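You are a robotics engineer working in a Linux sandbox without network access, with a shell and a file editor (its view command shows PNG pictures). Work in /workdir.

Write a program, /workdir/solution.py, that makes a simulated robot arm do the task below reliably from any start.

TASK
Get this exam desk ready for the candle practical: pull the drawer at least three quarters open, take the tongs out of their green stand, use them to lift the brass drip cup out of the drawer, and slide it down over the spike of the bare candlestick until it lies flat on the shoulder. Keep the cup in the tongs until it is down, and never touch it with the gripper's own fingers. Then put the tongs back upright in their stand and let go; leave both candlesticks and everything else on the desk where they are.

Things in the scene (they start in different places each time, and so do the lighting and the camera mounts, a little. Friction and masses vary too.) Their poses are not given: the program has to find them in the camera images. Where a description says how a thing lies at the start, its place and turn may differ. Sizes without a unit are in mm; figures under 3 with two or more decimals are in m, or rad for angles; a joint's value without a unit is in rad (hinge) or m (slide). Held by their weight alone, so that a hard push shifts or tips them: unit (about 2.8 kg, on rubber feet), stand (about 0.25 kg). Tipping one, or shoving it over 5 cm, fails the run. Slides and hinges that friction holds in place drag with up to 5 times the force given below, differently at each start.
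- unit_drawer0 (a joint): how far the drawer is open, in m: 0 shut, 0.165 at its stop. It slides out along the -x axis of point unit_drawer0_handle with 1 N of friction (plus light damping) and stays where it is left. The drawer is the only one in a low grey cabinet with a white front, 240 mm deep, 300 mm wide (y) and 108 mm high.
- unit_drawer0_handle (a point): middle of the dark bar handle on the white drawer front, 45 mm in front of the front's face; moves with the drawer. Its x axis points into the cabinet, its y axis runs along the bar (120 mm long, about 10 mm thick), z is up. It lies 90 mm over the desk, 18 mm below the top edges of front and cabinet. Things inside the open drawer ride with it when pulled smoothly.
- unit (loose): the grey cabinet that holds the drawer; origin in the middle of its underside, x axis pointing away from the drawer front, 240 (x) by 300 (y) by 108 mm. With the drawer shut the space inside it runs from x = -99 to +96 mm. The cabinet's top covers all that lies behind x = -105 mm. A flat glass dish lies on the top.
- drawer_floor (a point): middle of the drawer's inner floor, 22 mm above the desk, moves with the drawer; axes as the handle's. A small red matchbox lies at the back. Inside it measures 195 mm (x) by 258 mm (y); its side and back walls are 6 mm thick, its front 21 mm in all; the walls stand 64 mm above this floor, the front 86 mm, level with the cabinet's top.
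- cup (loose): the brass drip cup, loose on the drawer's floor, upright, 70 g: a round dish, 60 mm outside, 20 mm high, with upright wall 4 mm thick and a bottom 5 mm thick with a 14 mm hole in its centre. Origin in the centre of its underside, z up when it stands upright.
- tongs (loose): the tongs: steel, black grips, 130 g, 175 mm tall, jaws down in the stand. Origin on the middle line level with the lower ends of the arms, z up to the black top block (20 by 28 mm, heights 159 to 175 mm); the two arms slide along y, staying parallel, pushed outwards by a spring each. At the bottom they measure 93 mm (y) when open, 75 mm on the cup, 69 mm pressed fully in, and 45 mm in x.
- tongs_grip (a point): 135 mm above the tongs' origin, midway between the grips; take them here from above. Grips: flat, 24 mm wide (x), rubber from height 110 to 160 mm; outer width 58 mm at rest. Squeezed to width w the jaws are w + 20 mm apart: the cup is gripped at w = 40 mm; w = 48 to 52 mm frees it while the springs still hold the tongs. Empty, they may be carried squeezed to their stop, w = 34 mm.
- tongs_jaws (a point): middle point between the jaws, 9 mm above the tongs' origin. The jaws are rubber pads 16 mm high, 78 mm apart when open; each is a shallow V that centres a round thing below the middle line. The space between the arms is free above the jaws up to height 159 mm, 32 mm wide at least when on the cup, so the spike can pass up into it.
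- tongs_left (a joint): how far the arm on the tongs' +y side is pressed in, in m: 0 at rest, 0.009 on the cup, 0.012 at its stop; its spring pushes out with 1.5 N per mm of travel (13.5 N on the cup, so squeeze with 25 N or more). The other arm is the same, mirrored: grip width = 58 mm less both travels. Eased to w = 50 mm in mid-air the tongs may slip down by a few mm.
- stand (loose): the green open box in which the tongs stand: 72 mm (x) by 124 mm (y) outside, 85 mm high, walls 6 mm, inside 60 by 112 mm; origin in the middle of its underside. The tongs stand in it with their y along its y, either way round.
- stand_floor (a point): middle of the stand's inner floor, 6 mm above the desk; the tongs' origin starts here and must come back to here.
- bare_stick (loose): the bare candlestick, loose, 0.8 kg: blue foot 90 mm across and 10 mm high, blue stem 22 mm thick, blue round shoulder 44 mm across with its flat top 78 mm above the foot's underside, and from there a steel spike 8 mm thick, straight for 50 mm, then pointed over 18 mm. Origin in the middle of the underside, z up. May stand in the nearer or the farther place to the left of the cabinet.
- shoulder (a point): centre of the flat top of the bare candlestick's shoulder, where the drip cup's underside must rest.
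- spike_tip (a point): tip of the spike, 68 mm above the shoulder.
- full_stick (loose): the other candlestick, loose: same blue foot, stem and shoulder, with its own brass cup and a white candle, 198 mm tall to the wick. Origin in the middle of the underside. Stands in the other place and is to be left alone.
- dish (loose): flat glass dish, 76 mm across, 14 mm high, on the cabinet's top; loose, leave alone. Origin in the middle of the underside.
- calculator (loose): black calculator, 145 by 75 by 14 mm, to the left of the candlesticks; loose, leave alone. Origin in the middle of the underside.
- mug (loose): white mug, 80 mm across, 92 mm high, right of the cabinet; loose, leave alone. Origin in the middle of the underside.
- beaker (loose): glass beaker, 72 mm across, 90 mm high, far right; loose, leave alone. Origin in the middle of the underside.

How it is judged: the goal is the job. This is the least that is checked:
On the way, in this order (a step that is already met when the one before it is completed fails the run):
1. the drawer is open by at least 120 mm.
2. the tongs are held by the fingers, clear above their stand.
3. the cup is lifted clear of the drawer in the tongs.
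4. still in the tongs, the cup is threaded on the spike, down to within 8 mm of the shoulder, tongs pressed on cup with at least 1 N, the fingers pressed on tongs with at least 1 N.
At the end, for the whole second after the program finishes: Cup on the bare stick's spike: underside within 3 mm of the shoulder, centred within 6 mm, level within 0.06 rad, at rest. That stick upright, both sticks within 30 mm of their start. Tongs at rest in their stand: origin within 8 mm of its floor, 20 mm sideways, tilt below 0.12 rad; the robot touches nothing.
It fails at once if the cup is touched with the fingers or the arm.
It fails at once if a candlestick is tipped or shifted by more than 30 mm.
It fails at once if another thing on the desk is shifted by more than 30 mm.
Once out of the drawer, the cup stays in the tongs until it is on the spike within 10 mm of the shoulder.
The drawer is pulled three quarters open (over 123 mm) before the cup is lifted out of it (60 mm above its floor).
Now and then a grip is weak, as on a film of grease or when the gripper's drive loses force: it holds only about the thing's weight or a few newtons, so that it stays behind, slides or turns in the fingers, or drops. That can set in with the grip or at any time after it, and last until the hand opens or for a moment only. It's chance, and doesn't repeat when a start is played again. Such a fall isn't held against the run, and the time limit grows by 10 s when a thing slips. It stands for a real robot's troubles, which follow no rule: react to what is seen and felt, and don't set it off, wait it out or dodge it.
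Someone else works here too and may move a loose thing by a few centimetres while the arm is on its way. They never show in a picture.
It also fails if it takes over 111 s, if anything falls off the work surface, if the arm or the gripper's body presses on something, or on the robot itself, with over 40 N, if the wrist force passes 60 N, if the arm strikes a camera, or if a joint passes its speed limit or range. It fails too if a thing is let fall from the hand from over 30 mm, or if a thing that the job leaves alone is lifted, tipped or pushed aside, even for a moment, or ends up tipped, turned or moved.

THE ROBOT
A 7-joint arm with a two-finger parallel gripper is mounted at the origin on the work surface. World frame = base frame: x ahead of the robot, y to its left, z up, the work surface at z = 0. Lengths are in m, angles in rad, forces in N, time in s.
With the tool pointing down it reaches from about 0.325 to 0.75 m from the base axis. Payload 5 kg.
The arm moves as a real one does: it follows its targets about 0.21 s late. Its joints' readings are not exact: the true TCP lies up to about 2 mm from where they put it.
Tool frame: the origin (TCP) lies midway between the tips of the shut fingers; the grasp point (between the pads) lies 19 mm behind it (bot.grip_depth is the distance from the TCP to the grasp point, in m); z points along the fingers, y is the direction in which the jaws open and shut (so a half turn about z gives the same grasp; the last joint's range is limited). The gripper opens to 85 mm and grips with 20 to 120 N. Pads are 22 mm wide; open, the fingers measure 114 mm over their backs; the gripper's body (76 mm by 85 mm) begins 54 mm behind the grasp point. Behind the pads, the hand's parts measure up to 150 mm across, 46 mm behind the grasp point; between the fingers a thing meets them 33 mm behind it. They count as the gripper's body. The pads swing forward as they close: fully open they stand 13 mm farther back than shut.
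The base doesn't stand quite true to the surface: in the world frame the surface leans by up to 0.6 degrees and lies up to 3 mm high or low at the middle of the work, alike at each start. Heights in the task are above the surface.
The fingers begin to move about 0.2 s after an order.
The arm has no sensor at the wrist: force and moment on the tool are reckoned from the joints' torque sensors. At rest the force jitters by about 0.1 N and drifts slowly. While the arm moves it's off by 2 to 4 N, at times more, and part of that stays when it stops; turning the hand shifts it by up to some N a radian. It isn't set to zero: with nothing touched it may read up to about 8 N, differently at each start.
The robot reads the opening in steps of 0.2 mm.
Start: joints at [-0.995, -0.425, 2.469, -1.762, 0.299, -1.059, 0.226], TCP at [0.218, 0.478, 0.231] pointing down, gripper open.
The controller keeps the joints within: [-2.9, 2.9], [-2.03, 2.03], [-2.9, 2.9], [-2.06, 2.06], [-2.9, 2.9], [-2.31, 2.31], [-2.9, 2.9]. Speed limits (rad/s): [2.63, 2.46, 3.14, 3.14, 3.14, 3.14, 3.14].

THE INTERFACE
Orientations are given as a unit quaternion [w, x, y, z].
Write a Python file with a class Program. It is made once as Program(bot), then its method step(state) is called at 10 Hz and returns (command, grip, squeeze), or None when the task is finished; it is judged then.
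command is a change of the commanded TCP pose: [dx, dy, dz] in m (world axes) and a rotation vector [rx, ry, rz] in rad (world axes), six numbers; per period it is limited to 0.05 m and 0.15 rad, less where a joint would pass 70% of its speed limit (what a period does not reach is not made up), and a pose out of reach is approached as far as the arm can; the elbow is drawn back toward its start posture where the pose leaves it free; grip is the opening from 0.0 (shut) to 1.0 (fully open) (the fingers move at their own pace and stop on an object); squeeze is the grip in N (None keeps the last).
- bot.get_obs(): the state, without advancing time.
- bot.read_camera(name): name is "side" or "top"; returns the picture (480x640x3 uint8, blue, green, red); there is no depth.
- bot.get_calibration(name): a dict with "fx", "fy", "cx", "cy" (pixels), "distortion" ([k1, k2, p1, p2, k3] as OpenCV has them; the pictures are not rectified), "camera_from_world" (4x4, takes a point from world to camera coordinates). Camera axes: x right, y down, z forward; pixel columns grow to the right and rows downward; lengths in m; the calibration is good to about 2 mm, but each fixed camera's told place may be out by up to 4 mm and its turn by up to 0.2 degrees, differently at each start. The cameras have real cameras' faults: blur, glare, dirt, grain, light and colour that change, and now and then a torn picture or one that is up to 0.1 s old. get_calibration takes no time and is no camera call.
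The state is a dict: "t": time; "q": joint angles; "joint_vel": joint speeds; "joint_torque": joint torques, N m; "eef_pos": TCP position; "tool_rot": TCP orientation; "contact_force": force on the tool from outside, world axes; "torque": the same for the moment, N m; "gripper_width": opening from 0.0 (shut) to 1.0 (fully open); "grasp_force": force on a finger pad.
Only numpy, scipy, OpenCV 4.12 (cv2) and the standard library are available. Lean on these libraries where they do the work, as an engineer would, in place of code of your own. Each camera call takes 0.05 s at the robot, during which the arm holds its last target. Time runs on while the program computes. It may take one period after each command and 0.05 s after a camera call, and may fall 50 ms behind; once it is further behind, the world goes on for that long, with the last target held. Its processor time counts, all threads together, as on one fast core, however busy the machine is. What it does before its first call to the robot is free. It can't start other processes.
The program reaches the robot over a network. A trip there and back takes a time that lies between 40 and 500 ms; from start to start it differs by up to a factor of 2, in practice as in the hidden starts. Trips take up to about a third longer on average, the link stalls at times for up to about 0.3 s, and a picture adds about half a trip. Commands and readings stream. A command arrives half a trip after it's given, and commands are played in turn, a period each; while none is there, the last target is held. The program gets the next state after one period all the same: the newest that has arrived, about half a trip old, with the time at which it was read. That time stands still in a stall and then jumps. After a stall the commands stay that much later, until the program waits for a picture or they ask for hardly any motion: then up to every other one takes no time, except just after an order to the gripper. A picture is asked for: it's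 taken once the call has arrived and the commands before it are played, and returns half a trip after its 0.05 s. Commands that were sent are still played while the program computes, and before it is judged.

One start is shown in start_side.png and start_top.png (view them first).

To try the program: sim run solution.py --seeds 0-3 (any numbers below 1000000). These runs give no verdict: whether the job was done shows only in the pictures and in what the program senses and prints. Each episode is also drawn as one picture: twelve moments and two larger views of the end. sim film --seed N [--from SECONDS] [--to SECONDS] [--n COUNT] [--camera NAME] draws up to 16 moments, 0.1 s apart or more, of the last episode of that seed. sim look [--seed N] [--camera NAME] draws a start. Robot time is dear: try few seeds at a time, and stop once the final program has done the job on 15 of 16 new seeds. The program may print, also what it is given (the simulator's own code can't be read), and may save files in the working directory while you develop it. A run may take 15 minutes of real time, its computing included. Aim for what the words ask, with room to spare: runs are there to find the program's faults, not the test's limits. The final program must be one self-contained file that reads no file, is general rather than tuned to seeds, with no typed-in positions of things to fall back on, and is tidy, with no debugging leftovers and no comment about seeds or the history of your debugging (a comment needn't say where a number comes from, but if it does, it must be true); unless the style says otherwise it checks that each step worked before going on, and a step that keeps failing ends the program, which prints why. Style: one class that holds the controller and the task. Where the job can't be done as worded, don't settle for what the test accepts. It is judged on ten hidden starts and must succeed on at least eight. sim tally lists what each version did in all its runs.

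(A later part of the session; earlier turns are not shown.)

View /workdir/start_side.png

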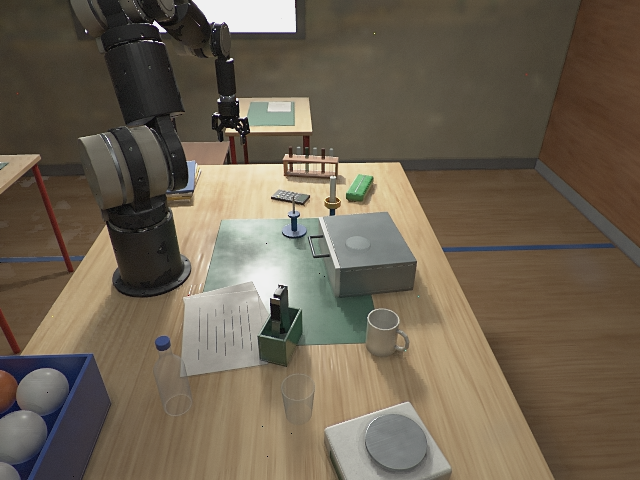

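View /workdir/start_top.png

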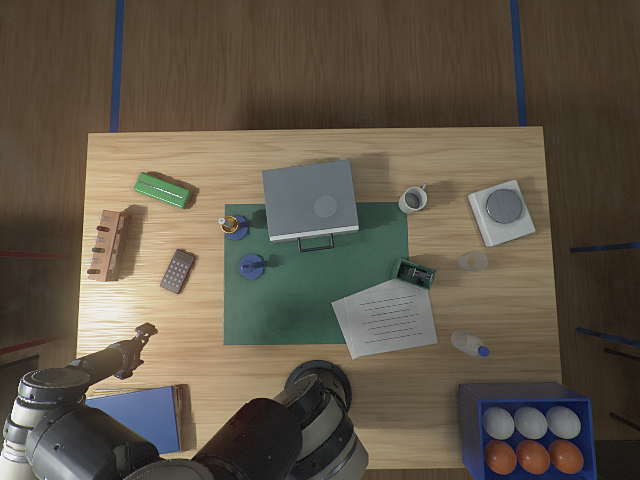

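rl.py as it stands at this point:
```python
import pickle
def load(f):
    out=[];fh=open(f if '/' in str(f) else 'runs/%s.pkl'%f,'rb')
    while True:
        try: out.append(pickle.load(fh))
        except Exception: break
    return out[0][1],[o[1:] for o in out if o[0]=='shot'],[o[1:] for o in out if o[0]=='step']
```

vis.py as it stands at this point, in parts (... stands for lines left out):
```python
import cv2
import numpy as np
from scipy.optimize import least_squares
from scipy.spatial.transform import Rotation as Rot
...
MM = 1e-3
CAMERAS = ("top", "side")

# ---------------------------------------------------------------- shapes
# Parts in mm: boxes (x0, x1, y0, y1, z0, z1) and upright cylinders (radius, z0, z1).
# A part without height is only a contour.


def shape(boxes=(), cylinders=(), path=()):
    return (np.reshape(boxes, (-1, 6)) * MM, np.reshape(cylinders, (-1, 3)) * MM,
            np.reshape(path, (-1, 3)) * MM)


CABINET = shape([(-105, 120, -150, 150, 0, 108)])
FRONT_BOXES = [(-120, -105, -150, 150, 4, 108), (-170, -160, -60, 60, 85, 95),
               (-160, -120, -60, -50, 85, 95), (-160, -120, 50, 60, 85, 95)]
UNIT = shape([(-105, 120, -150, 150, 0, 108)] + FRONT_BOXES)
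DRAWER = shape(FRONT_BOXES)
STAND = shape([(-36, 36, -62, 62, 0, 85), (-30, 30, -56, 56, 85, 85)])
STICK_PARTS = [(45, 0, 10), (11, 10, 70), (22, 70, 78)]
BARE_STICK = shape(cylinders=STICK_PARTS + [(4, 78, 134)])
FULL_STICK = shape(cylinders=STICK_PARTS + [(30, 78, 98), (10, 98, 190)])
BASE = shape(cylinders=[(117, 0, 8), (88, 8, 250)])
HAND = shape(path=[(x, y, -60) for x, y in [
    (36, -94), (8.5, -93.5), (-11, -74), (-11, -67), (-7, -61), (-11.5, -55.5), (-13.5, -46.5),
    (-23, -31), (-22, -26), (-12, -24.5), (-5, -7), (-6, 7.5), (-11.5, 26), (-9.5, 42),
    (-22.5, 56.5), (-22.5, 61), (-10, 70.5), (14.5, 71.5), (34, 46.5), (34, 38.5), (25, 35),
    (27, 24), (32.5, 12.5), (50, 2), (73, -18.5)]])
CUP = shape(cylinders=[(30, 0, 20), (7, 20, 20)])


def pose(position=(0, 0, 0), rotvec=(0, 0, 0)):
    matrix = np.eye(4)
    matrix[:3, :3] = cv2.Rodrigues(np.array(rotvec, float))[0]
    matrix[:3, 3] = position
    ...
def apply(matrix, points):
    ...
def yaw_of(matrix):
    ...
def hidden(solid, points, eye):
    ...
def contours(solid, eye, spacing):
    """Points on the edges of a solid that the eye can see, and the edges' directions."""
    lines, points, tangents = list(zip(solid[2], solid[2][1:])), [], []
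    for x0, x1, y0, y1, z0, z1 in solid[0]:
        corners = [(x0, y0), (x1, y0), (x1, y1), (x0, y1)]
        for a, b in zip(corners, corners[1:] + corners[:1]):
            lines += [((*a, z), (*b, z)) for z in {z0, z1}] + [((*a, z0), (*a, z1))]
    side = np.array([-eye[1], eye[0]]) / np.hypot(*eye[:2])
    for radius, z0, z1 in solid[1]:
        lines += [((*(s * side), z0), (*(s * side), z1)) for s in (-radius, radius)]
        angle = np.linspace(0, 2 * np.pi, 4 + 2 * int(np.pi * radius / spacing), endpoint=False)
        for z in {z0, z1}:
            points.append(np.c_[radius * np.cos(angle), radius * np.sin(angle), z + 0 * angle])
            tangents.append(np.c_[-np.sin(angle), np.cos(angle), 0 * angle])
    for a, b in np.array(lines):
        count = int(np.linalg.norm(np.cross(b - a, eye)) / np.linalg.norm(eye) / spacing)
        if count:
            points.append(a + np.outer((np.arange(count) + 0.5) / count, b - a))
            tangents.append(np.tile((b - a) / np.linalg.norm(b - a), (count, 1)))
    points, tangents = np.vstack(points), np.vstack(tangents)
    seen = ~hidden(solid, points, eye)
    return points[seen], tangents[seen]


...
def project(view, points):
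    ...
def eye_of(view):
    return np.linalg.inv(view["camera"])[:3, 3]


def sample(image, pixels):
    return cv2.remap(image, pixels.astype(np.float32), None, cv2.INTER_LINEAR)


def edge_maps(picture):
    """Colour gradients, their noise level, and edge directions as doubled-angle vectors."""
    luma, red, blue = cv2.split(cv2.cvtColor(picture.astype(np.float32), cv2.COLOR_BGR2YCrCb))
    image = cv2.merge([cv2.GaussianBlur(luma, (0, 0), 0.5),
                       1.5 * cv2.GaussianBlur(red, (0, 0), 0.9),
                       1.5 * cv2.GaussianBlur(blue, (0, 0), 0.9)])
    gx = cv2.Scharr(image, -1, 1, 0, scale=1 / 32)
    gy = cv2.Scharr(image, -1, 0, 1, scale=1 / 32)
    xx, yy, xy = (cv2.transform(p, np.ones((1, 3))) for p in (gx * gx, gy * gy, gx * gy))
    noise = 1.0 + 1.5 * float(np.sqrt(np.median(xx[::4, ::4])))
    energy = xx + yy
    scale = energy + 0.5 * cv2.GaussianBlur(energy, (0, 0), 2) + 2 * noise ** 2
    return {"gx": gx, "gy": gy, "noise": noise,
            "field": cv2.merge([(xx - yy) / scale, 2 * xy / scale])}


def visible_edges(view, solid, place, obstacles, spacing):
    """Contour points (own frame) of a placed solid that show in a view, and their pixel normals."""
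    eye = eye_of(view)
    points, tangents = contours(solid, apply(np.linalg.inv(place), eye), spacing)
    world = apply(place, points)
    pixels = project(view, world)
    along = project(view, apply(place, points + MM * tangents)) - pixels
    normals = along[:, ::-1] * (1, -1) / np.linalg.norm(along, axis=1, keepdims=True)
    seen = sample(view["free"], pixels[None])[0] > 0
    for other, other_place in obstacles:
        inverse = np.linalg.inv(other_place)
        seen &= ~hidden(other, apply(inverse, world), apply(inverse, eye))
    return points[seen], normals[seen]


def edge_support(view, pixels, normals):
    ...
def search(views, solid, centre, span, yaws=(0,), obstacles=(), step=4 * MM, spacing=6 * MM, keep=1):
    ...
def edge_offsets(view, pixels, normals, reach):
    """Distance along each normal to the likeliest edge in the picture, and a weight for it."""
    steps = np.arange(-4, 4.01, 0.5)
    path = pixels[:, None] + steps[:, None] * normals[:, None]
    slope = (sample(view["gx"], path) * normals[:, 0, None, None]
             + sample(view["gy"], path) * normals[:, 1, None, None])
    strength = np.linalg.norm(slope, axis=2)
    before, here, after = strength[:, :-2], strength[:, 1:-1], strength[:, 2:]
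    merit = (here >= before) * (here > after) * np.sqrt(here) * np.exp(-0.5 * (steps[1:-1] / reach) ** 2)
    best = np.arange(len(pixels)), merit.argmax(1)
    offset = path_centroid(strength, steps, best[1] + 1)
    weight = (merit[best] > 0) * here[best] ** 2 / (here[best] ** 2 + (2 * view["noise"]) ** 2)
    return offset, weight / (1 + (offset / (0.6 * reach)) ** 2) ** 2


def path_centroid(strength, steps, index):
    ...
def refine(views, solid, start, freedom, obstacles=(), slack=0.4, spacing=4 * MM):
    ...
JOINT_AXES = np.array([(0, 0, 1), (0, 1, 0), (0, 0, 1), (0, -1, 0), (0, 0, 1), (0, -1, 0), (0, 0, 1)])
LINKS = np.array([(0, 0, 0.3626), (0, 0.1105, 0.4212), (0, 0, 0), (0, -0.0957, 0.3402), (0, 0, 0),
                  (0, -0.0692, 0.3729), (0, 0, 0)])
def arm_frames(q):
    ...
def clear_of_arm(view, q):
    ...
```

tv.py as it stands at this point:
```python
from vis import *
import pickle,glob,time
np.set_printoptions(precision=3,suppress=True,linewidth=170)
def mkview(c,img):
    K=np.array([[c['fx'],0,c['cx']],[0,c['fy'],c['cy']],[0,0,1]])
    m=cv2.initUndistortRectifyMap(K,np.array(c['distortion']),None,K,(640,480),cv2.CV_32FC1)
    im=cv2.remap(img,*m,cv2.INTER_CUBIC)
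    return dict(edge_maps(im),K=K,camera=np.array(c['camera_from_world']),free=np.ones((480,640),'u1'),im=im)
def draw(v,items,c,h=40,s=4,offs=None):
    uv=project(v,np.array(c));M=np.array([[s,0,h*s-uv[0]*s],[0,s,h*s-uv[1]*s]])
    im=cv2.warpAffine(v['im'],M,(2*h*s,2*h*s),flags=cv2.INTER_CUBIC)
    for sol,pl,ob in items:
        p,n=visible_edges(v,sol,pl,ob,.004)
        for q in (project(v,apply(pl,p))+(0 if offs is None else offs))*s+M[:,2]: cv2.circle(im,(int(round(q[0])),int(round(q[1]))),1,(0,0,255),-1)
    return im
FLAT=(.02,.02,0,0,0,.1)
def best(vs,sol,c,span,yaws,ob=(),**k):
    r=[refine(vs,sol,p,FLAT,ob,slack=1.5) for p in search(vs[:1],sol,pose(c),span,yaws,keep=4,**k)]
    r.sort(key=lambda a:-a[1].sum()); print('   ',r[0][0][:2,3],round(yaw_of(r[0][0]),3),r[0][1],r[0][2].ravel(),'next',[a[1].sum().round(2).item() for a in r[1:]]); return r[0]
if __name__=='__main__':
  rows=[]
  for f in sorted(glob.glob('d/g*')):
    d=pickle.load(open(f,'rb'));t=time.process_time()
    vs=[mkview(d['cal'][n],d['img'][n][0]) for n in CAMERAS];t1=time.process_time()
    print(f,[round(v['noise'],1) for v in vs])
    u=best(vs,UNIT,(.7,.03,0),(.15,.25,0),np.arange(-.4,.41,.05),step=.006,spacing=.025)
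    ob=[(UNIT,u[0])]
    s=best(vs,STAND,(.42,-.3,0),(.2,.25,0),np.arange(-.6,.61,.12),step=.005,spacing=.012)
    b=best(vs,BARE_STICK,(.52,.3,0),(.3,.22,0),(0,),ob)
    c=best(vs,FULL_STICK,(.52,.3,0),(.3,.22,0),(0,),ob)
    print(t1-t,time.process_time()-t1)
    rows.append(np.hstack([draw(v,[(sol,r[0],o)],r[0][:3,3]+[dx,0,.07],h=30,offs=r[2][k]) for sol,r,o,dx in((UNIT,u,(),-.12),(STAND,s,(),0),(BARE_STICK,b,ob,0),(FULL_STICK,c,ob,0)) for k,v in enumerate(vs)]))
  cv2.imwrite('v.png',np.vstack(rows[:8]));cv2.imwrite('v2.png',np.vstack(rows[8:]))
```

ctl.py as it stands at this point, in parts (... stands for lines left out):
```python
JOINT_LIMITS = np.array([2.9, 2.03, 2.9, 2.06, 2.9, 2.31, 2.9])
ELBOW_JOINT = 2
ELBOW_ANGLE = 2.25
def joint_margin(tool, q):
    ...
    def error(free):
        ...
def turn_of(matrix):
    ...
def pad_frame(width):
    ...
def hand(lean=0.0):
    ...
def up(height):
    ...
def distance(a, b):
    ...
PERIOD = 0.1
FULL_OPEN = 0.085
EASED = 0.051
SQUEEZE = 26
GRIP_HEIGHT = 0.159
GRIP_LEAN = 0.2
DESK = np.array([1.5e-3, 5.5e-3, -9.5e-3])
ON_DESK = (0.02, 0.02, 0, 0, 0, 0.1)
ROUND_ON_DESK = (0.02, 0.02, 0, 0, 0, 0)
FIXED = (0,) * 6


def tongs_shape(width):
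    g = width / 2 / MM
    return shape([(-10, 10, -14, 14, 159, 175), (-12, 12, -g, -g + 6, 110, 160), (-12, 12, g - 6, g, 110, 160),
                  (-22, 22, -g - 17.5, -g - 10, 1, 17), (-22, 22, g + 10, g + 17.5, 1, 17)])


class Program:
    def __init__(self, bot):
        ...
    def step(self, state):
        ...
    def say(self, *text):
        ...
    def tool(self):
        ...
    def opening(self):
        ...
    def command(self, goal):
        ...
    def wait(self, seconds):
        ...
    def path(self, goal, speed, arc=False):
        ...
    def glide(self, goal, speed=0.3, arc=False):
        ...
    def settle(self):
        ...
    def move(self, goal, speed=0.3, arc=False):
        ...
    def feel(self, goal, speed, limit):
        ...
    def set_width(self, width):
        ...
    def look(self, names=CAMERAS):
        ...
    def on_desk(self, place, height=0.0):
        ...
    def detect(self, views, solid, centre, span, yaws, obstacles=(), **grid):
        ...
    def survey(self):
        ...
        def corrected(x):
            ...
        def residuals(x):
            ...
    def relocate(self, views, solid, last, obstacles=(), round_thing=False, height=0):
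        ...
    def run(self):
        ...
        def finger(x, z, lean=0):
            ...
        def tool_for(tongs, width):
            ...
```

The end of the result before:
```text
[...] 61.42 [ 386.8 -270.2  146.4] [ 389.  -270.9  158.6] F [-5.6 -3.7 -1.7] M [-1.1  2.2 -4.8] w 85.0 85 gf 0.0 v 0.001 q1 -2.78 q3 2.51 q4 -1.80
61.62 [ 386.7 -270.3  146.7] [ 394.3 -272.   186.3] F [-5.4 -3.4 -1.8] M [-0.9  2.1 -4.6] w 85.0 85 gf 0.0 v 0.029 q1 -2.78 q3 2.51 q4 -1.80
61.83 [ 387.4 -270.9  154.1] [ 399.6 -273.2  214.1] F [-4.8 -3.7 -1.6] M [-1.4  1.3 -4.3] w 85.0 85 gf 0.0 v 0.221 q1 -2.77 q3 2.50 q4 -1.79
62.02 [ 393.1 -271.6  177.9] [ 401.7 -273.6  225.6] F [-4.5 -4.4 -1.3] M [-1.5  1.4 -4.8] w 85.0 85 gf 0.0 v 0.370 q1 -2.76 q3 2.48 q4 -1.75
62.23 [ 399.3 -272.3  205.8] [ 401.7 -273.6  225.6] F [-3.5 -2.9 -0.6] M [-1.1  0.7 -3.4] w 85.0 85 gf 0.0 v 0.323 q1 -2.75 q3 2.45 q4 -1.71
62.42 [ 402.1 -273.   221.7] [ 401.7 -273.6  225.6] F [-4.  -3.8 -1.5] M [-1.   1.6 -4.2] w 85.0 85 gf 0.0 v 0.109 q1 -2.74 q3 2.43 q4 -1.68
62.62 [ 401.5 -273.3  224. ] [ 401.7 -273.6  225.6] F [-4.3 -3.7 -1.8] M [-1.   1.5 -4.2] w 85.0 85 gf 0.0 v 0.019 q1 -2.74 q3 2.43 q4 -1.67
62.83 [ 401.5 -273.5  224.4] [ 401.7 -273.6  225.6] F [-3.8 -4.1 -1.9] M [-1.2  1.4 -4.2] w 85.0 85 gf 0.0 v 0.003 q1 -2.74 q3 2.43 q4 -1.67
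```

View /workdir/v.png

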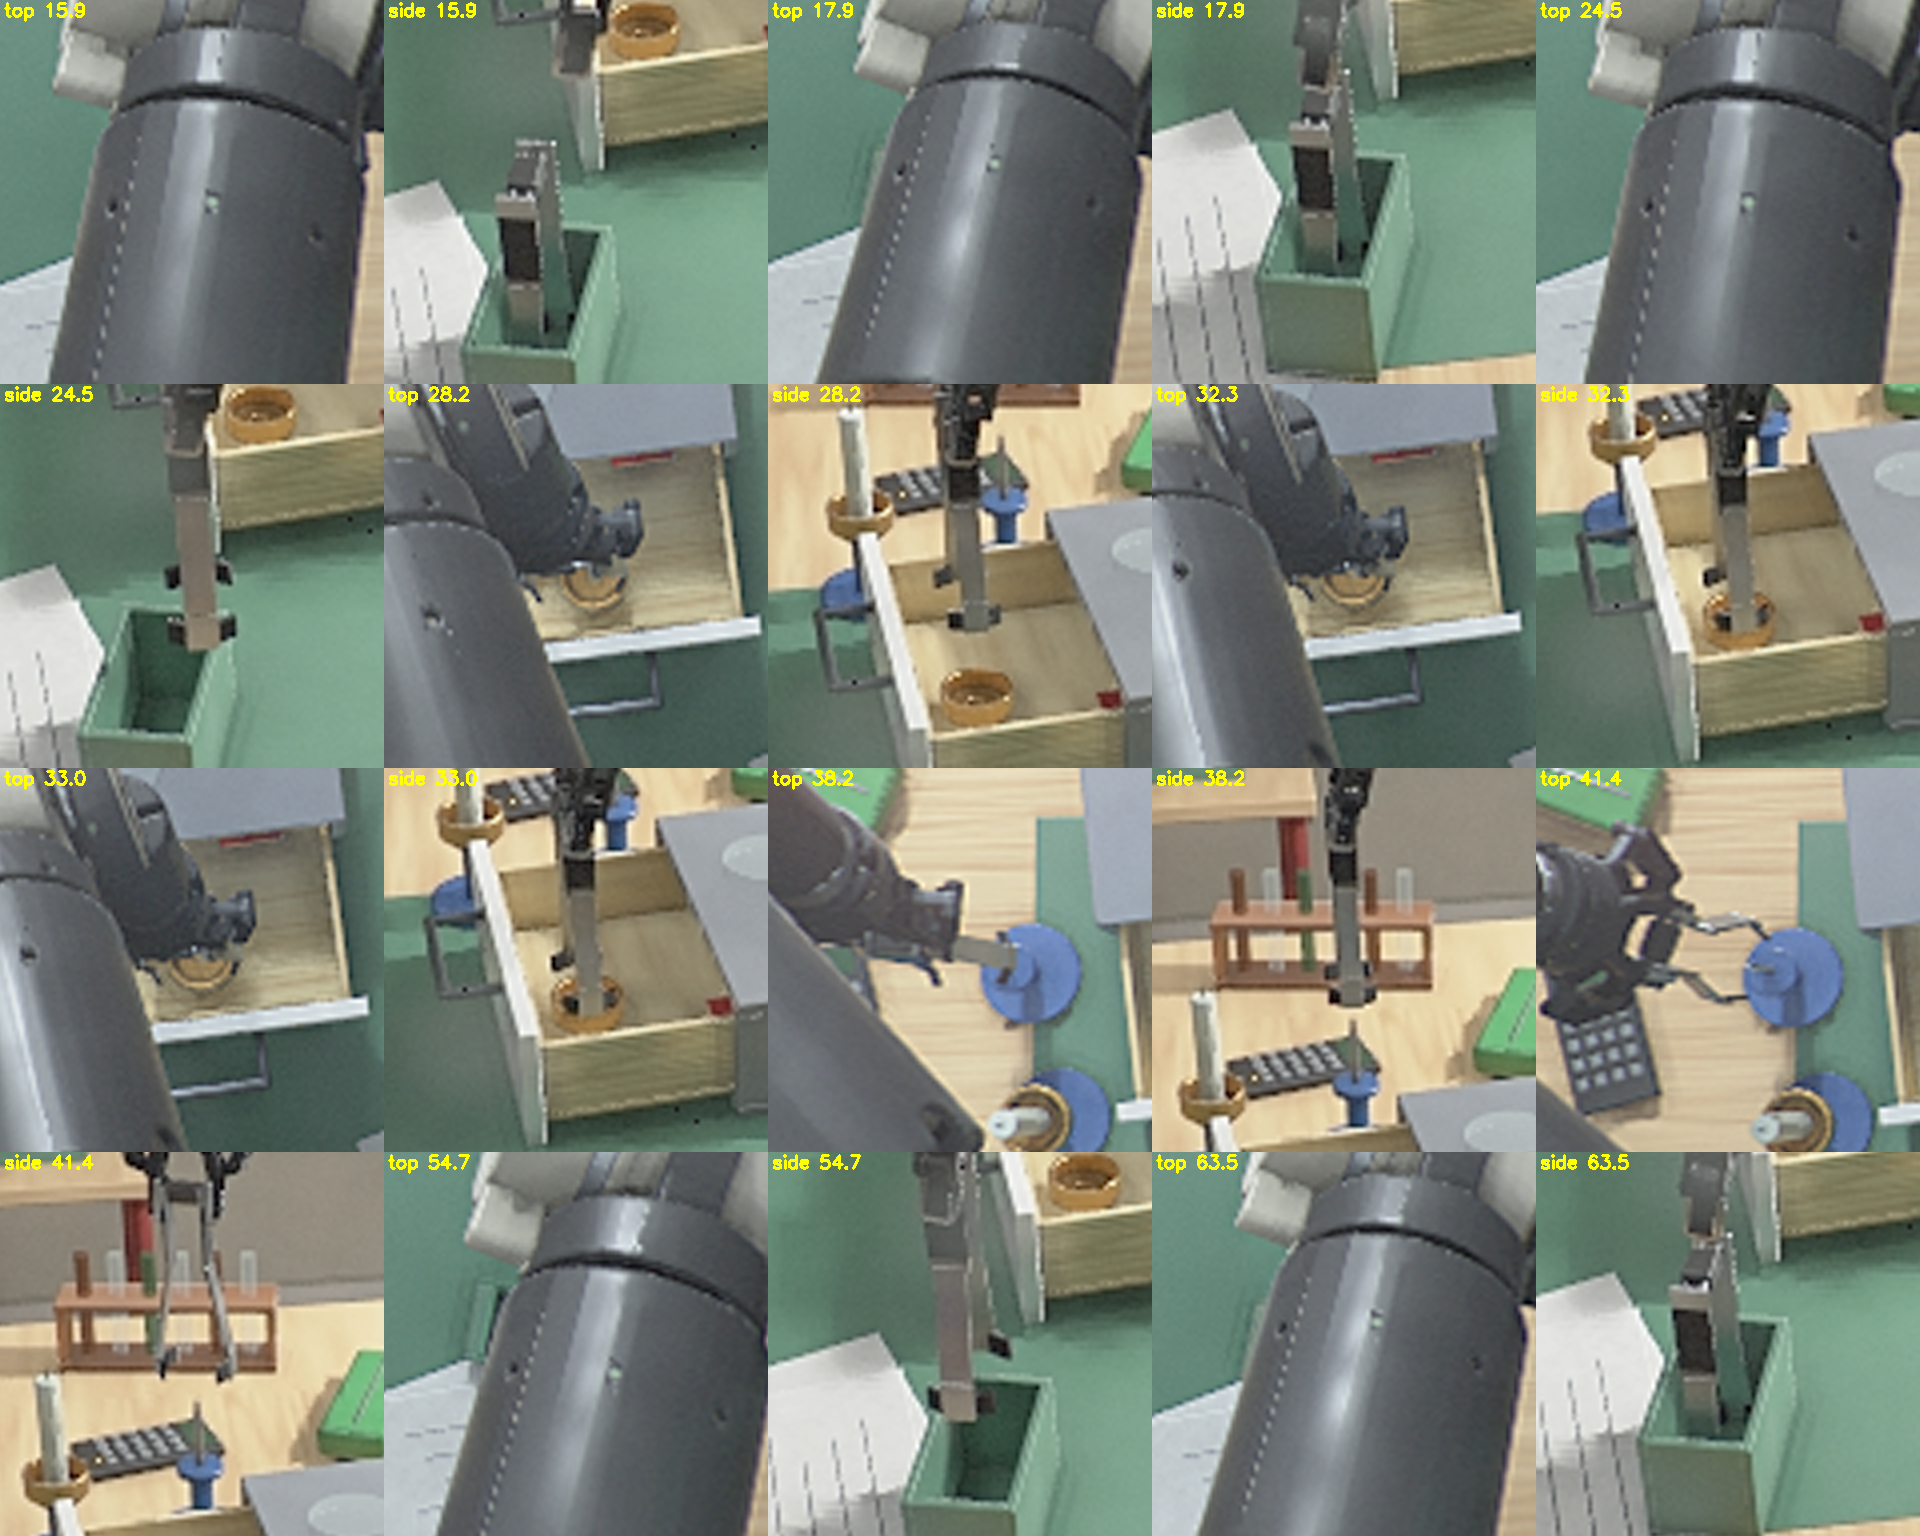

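```bash
cd /workdir; cat >> vis.py <<'E'
E
cat > t3.py <<'E'
from tv import *
from rl import load
exec(open('ctl.py').read().split('class Program')[0])
cal,shots,steps=load('7813');ims=[];ims2=[]
for n,im,st,vs,cam in shots:
    v=mkview(cal[n],im);v['camera']=cam
    T=arm_frames(st['q'])[-1];t=round(st['t'],1);w=st['gripper_width']*.085
    if (n,t) in (('side',41.4),('side',24.5),('side',38.2),('side',54.7),('side',28.2)):
        G=T@pad_frame(w)@vs['held']
        X,Z=np.meshgrid(np.arange(-60,60,.333)*MM,np.arange(190,-20,-.333)*MM)
        P=np.stack([0*X-.012,X,Z],-1) if t==41.4 else np.stack([X,0*X-w/2-.0175,Z],-1)
        o=cv2.remap(v['im'],project(v,apply(G,P)).astype('f4'),None,cv2.INTER_CUBIC)
        for z in range(0,181,20): o[int((190-z)*3),::6]=(0,0,255)
        for x in range(0,360,30): o[::9,x]=(0,0,255)
        ims.append(o);print(t,w)
    if t in(15.9,24.5,28.2) and len(ims2)<6:
        c=pickle.loads(pickle.dumps(shots[-1][3]['cup']))[:3,3]+[0,0,.01];uv=project(v,c);s=10;h=15
        ims2.append(cv2.warpAffine(v['im'],np.array([[s,0,h*s-uv[0]*s],[0,s,h*s-uv[1]*s]]),(2*h*s,2*h*s),flags=cv2.INTER_CUBIC))
a=np.hstack(ims);b=np.hstack(ims2);cv2.imwrite('v.png',np.vstack([a[:,:1800],b]))
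E
python3 t3.py
```

View /workdir/v.png

```text
24.5 0.03622950819672131
28.2 0.050960187353629983
38.2 0.03622950819672131
41.4 0.03622950819672131
54.7 0.03622950819672131
```

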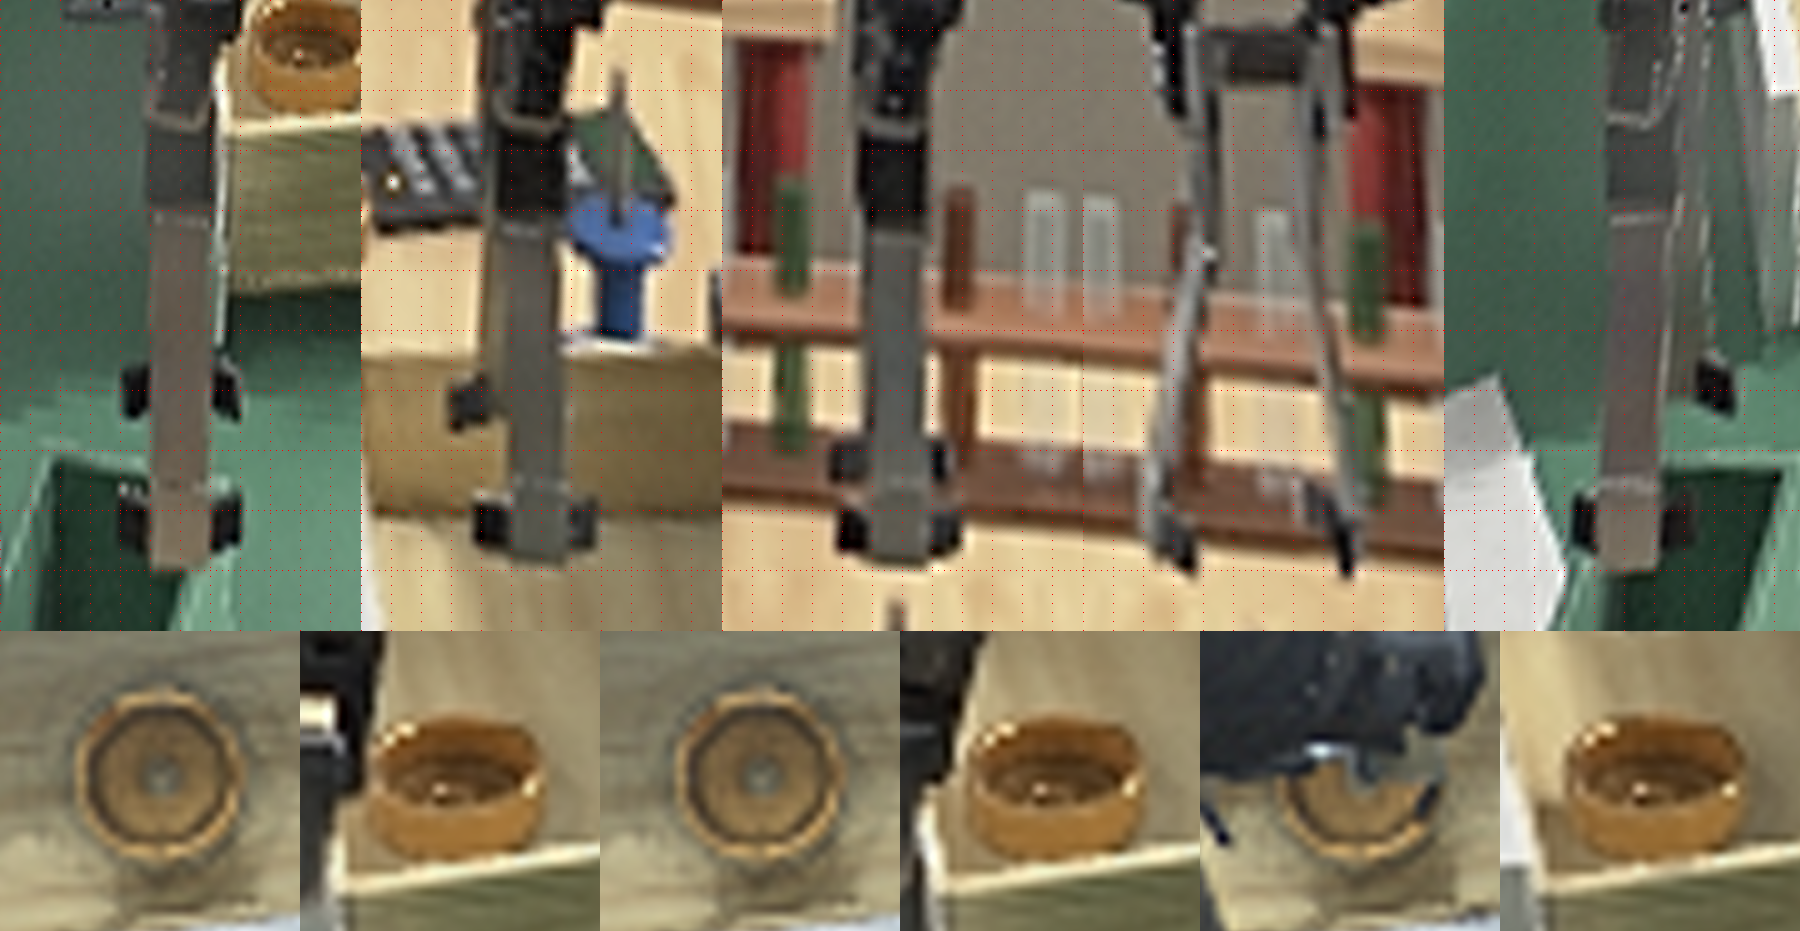

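```bash
cd /workdir; python3 - <<'E'
s=open('vis.py').read()
a=s.index('def edge_maps');b=s.index('def visible_edges')
s=s[:a]+'''def shades(picture):
    """Brightness and two colour differences, the noisier ones smoothed more."""
    luma, red, blue = cv2.split(cv2.cvtColor(picture.astype(np.float32), cv2.COLOR_BGR2YCrCb))
    return cv2.merge([cv2.GaussianBlur(luma, (0, 0), 0.5),
                      1.5 * cv2.GaussianBlur(red, (0, 0), 0.9),
                      1.5 * cv2.GaussianBlur(blue, (0, 0), 0.9)])


def brassiness(picture):
    """How much redder than blue each pixel is; brass stands out from wood in this."""
    blue, _, red = cv2.split(cv2.GaussianBlur(picture.astype(np.float32), (0, 0), 0.8))
    return 250 * (red - blue) / (red + blue + 40)


def edge_maps(image):
    """Gradients, their noise level, and edge directions as doubled-angle vectors."""
    gx, gy = (np.atleast_3d(cv2.Scharr(image, -1, *d, scale=1 / 32)) for d in ((1, 0), (0, 1)))
    xx, yy, xy = (np.einsum("ijk,ijk->ij", a, b) for a, b in ((gx, gx), (gy, gy), (gx, gy)))
    noise = 1.0 + 1.5 * float(np.sqrt(np.median(xx[::4, ::4])))
    energy = xx + yy
    scale = energy + 0.5 * cv2.GaussianBlur(energy, (0, 0), 2) + 2 * noise ** 2
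    return {"gx": gx, "gy": gy, "noise": noise,
            "field": cv2.merge([(xx - yy) / scale, 2 * xy / scale])}


def brass_views(views):
    return [dict(view, outline_only=True, **edge_maps(brassiness(view["picture"]))) for view in views]


'''+s[b:]
s=s.replace('''    slope = (sample(view["gx"], path) * normals[:, 0, None, None]
             + sample(view["gy"], path) * normals[:, 1, None, None])''','''    slope = (np.atleast_3d(sample(view["gx"], path)) * normals[:, 0, None, None]
             + np.atleast_3d(sample(view["gy"], path)) * normals[:, 1, None, None])''')
s=s.replace('''    seen = sample(view["free"], pixels[None])[0] > 0
''','''    seen = sample(view["free"], pixels[None])[0] > 0
    if view.get("outline_only"):
        seen &= ~hidden(solid, points, 2 * points - own_eye)
''').replace('''    points, tangents = contours(solid, apply(np.linalg.inv(place), eye), spacing)''','''    own_eye = apply(np.linalg.inv(place), eye)
    points, tangents = contours(solid, own_eye, spacing)''')
s=s.replace("[(30, 0, 20), (7, 20, 20)]","[(30, 0, 20)]")
open('vis.py','w').write(s)
s=open('tv.py').read().replace("edge_maps(im),","edge_maps(shades(im)),picture=im,");open('tv.py','w').write(s)
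E
cat > t4.py <<'E'
from tv import *
from rl import load
exec(open('ctl.py').read().split('class Program')[0])
cal,shots,steps=load('7813');ims=[]
for a,b in zip(shots[::2],shots[1::2]):
    if round(a[2]['t'],1) not in (15.9,17.9,24.5,28.2,54.7,63.5): continue
    vs=[]
    for n,im,st,va,cam in (a,b):
        v=mkview(cal[n],im);v['camera']=cam;v['free']=clear_of_arm(v,st['q']);vs.append(v)
    bv=brass_views(vs);U=va['unit'];D=U@pose((-.1486,0,0))
    walls=[(CABINET,U),(shape(FRONT_BOXES+[(-105,96,-135,-129,16,86)]),D)]
    fits=[refine(bv,CUP,p,ROUND_ON_DESK,walls) for p in search(bv,CUP,D@pose((-.01,0,.022)),(.06,.1,0),obstacles=walls,step=3*MM,spacing=4*MM,keep=3)]
    print([(apply(np.linalg.inv(D),f[0][:3,3])*1e3,f[1]) for f in fits],fits[0][2].ravel())
    f=fits[0]
    for v in bv: v['im']=cv2.cvtColor((brassiness(v['picture'])*1.5).clip(0,255).astype('u1'),cv2.COLOR_GRAY2BGR)
    ims.append(np.vstack([draw(v,[(CUP,f[0],walls)],f[0][:3,3],h=20,s=8) for v in bv]))
cv2.imwrite('v.png',np.hstack(ims))
E
python3 t4.py
```

View /workdir/v.png

```text
[(array([-48.448,  -9.464,  22.   ]), array([0.714, 0.625])), (array([ 26.735, -97.584,  22.   ]), array([0.043, 0.   ])), (array([-67.948, -18.212,  22.   ]), array([0.221, 0.036]))] [ 0.139 -0.163 -0.172 -0.182]
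[(array([-48.886,  -9.631,  22.   ]), array([0.711, 0.651])), (array([ 26.581, -97.665,  22.   ]), array([0.056, 0.   ])), (array([-67.999, -18.119,  22.   ]), array([ 0.229, -0.014]))] [ 0.088 -0.262 -0.257 -0.097]
[(array([-49.15 , -10.064,  22.   ]), array([0.714, 0.637])), (array([ 26.226, -97.716,  22.   ]), array([0.033, 0.   ])), (array([-69.257, -21.294,  22.   ]), array([ 0.202, -0.007]))] [-0.018 -0.325 -0.303  0.091]
[(array([-49.065, -10.716,  22.   ]), array([0.501, 0.619])), (array([-57.381, -40.339,  22.   ]), array([-0.116,  0.333])), (array([ 27.846, -98.133,  22.   ]), array([0.037, 0.   ]))] [-0.093 -0.232 -0.203  0.231]
[(array([-47.241,  -8.97 ,  22.   ]), array([0.684, 0.624])), (array([-62.217, -17.156,  22.   ]), array([0.198, 0.199])), (array([ 26.261, -97.506,  22.   ]), array([0.045, 0.   ]))] [ 0.148  0.012 -0.013 -0.211]
[(array([-47.464,  -8.833,  22.   ]), array([0.674, 0.627])), (array([-61.568, -16.316,  22.   ]), array([0.208, 0.134])), (array([ 25.395, -97.651,  22.   ]), array([0.021, 0.   ]))] [ 0.152 -0.057 -0.077 -0.216]
```

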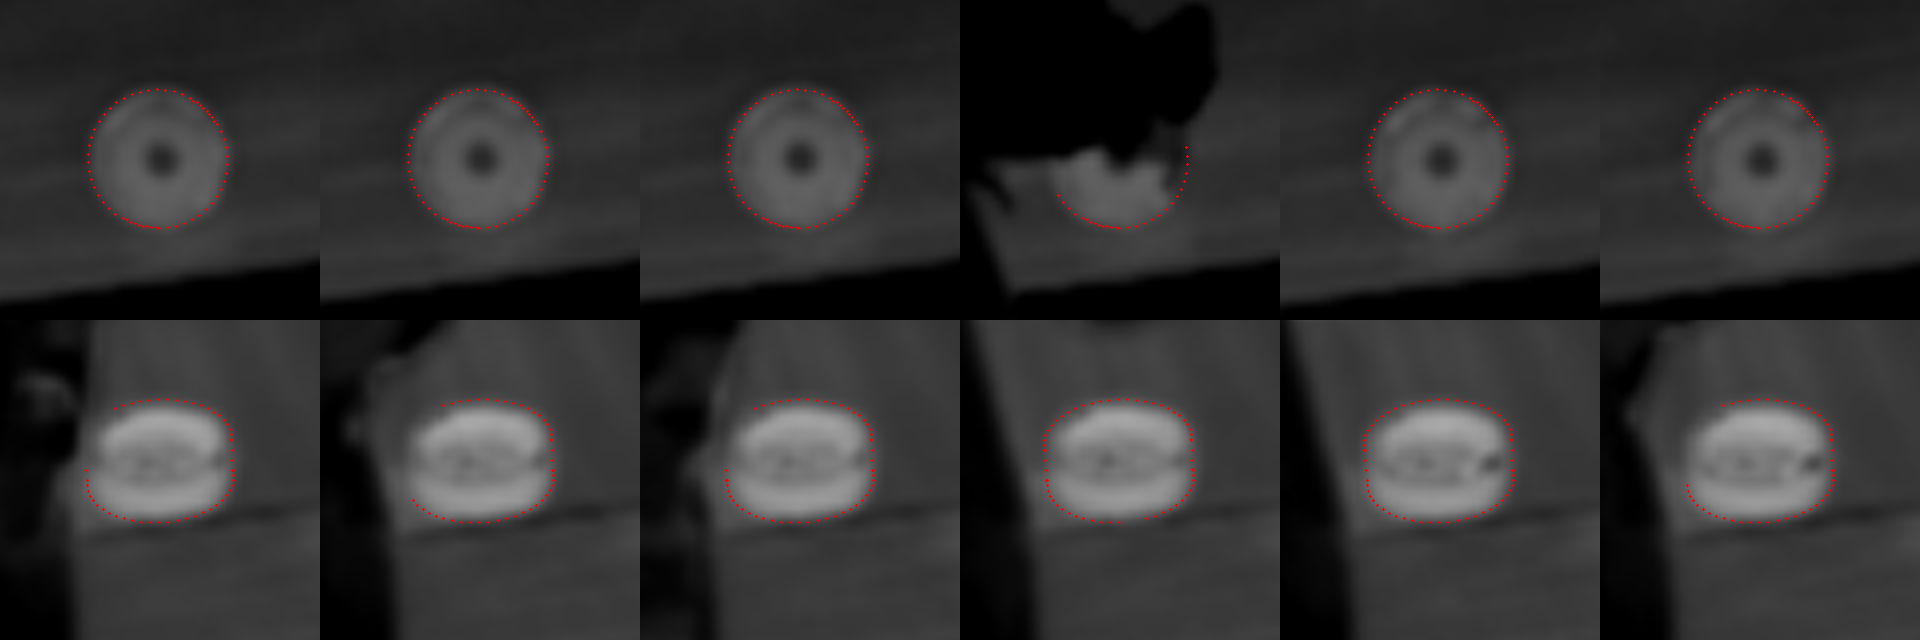

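```bash
cd /workdir; python3 - <<'E'
s=open('vis.py').read()
s=s.replace('''def shape(boxes=(), cylinders=(), path=()):
    return (np.reshape(boxes, (-1, 6)) * MM, np.reshape(cylinders, (-1, 3)) * MM,
            np.reshape(path, (-1, 3)) * MM)
''','''def shape(boxes=(), cylinders=(), paths=()):
    lines = [line for path in paths for line in zip(path, path[1:])]
    return (np.reshape(boxes, (-1, 6)) * MM, np.reshape(cylinders, (-1, 3)) * MM,
            np.reshape(lines, (-1, 2, 3)) * MM)


def tongs_shape(width):
    """The tongs squeezed to a grip width."""
    g = width / 2 / MM
    arm = [(-12, 12, g - 5, g, 110, 175), (-10, 10, g + 13, g + 17.5, 0, 26),
           (-21, -10, g + 5, g + 11, 1, 17), (10, 21, g + 5, g + 11, 1, 17)]
    mirrored = [(x0, x1, -y1, -y0, z0, z1) for x0, x1, y0, y1, z0, z1 in arm]
    slopes = [[(x, side * (g - 1), 108), (x, side * (g + 16), 26)] for x in (-10, 10) for side in (-1, 1)]
    return shape(arm + mirrored + [(-10, 10, -14, 14, 159, 175)], paths=slopes)
''').replace("list(zip(solid[2], solid[2][1:]))","list(solid[2])").replace("shape(path=[(x","shape(paths=[[(x").replace("(73, -18.5)]])","(73, -18.5)]]])").replace("[(30, 0, 20)]","[(29, 0, 20)]")
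open('vis.py','w').write(s)
s=open('ctl.py').read();a=s.index('def tongs_shape');b=s.index('class Program');open('ctl.py','w').write(s[:a]+s[b:])
E
cat > t5.py <<'E'
from tv import *
from rl import load
exec(open('ctl.py').read().split('class Program')[0])
cal,shots,steps=load('7813');ims=[]
for n,im,st,va,cam in shots:
    t=round(st['t'],1);w=st['gripper_width']*.085
    if not 24<t<60: continue
    v=mkview(cal[n],im);v['camera']=cam;v['free']=clear_of_arm(v,st['q'])
    G=arm_frames(st['q'])[-1]@pad_frame(w)@va['held'];S=tongs_shape(w)
    if len(visible_edges(v,S,G,(),.004)[0])<30: continue
    f=refine([v],S,G,FIXED,slack=2,spacing=.003);print(n,t,f[1],f[2])
    ims.append(draw(v,[(S,G,())],G[:3,3]+[0,0,.07],h=40,s=6,offs=f[2][0]))
while len(ims)%4: ims.append(ims[0]*0)
cv2.imwrite('v.png',np.vstack([np.hstack(ims[i:i+4]) for i in range(0,len(ims),4)]))
E
python3 t5.py
```

View /workdir/v.png

```text
side 24.5 [0.412] [[-0.218 -0.138]]
side 28.2 [0.257] [[-0.369 -0.19 ]]
side 32.3 [0.291] [[-0.275  0.126]]
side 33.0 [0.287] [[-0.385  0.141]]
top 38.2 [0.22] [[-0.038  0.516]]
side 38.2 [0.365] [[-0.453 -0.036]]
top 41.4 [0.266] [[-0.843  0.215]]
side 41.4 [0.266] [[ 0.04  -0.577]]
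side 54.7 [0.307] [[0.155 0.021]]
```

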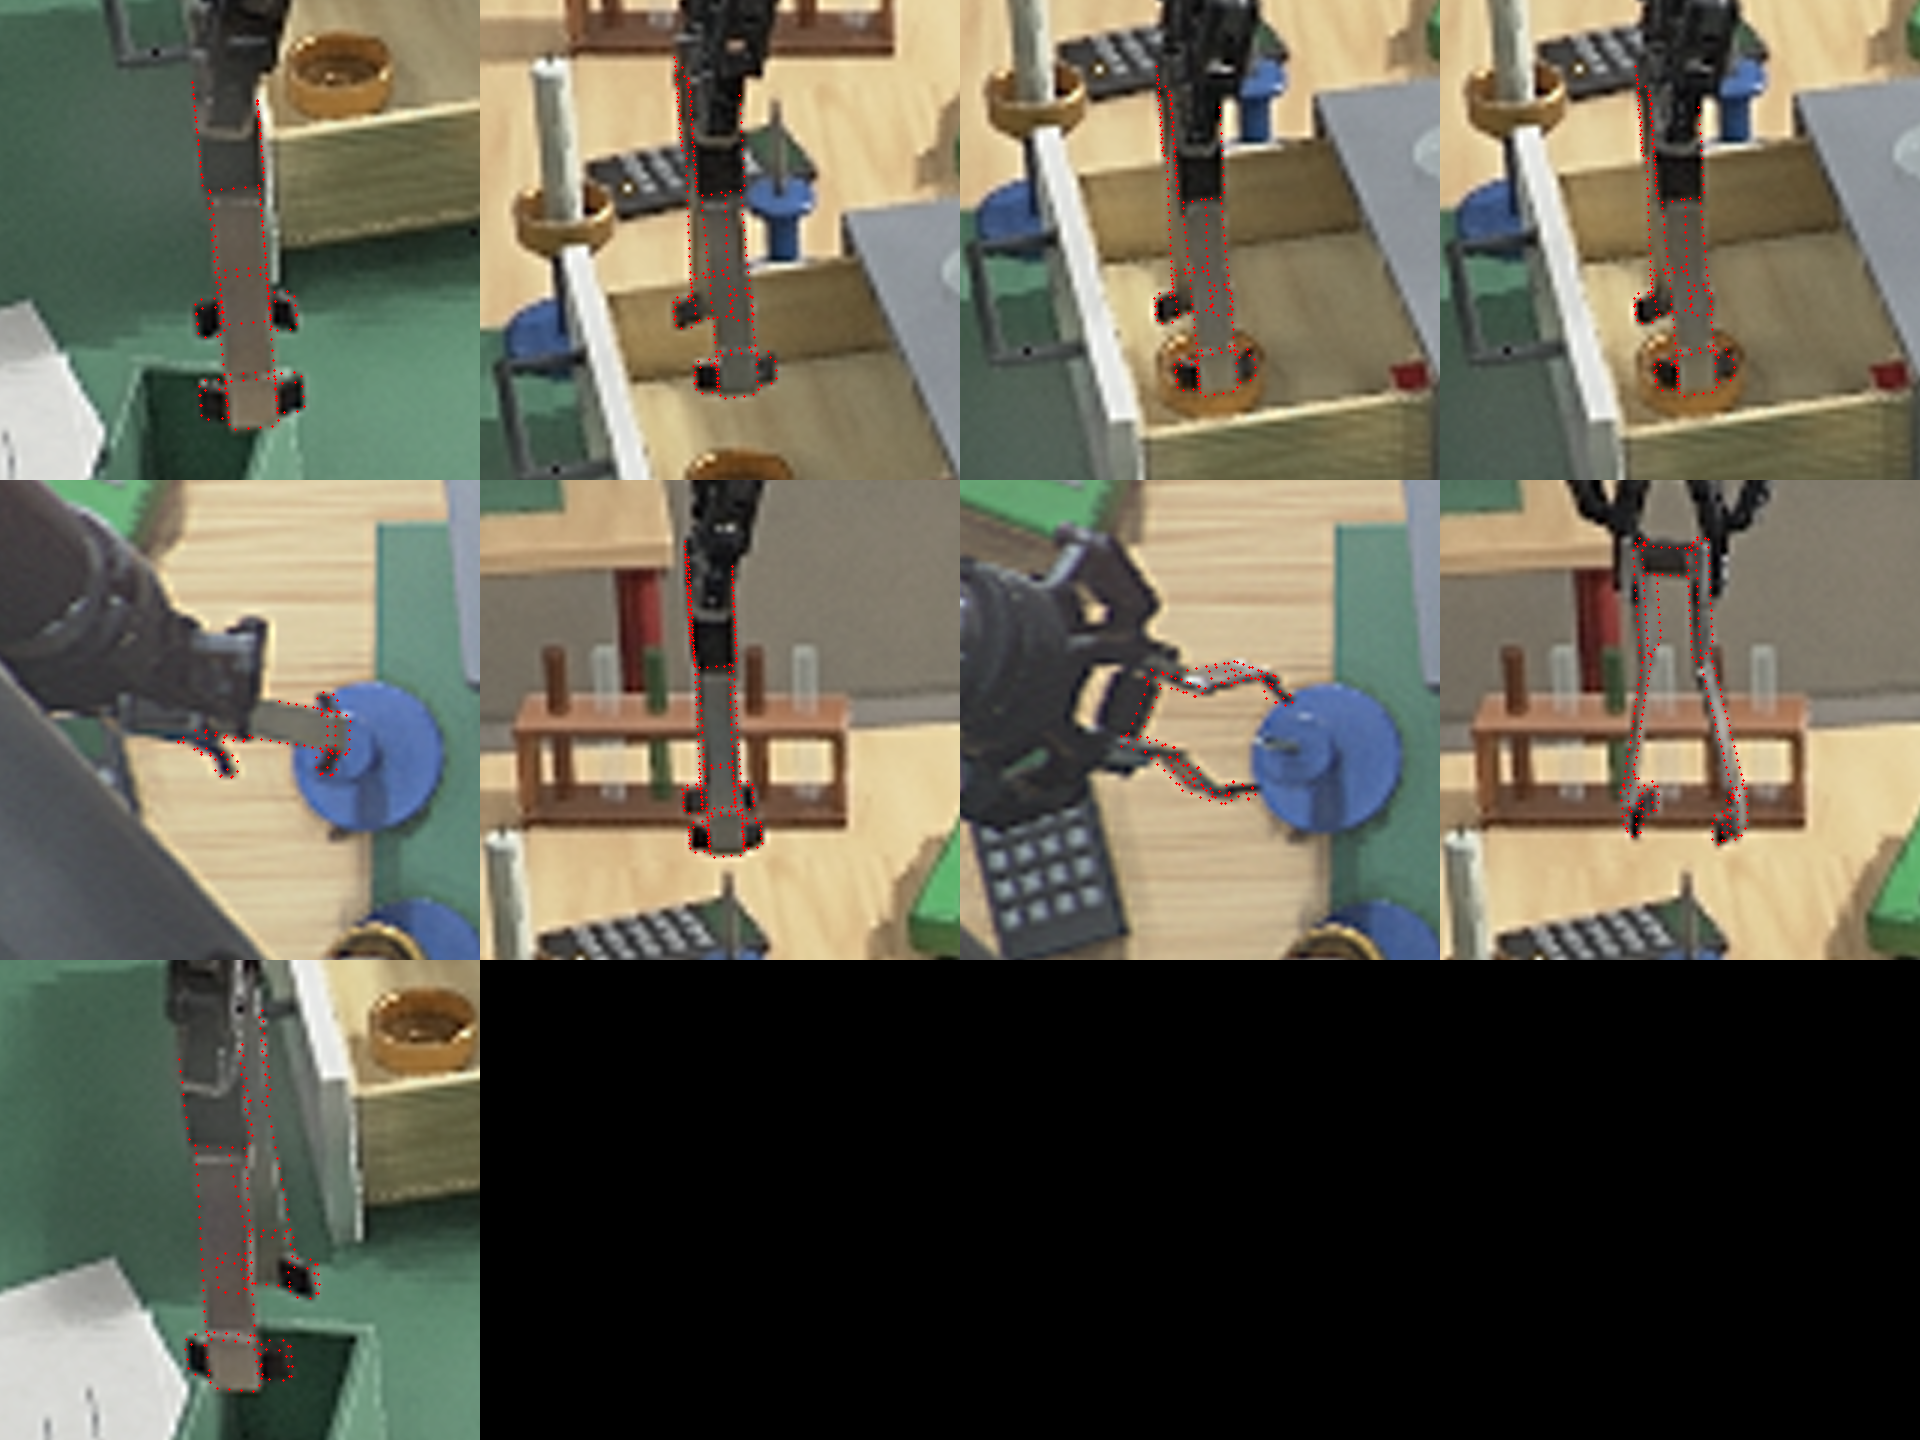

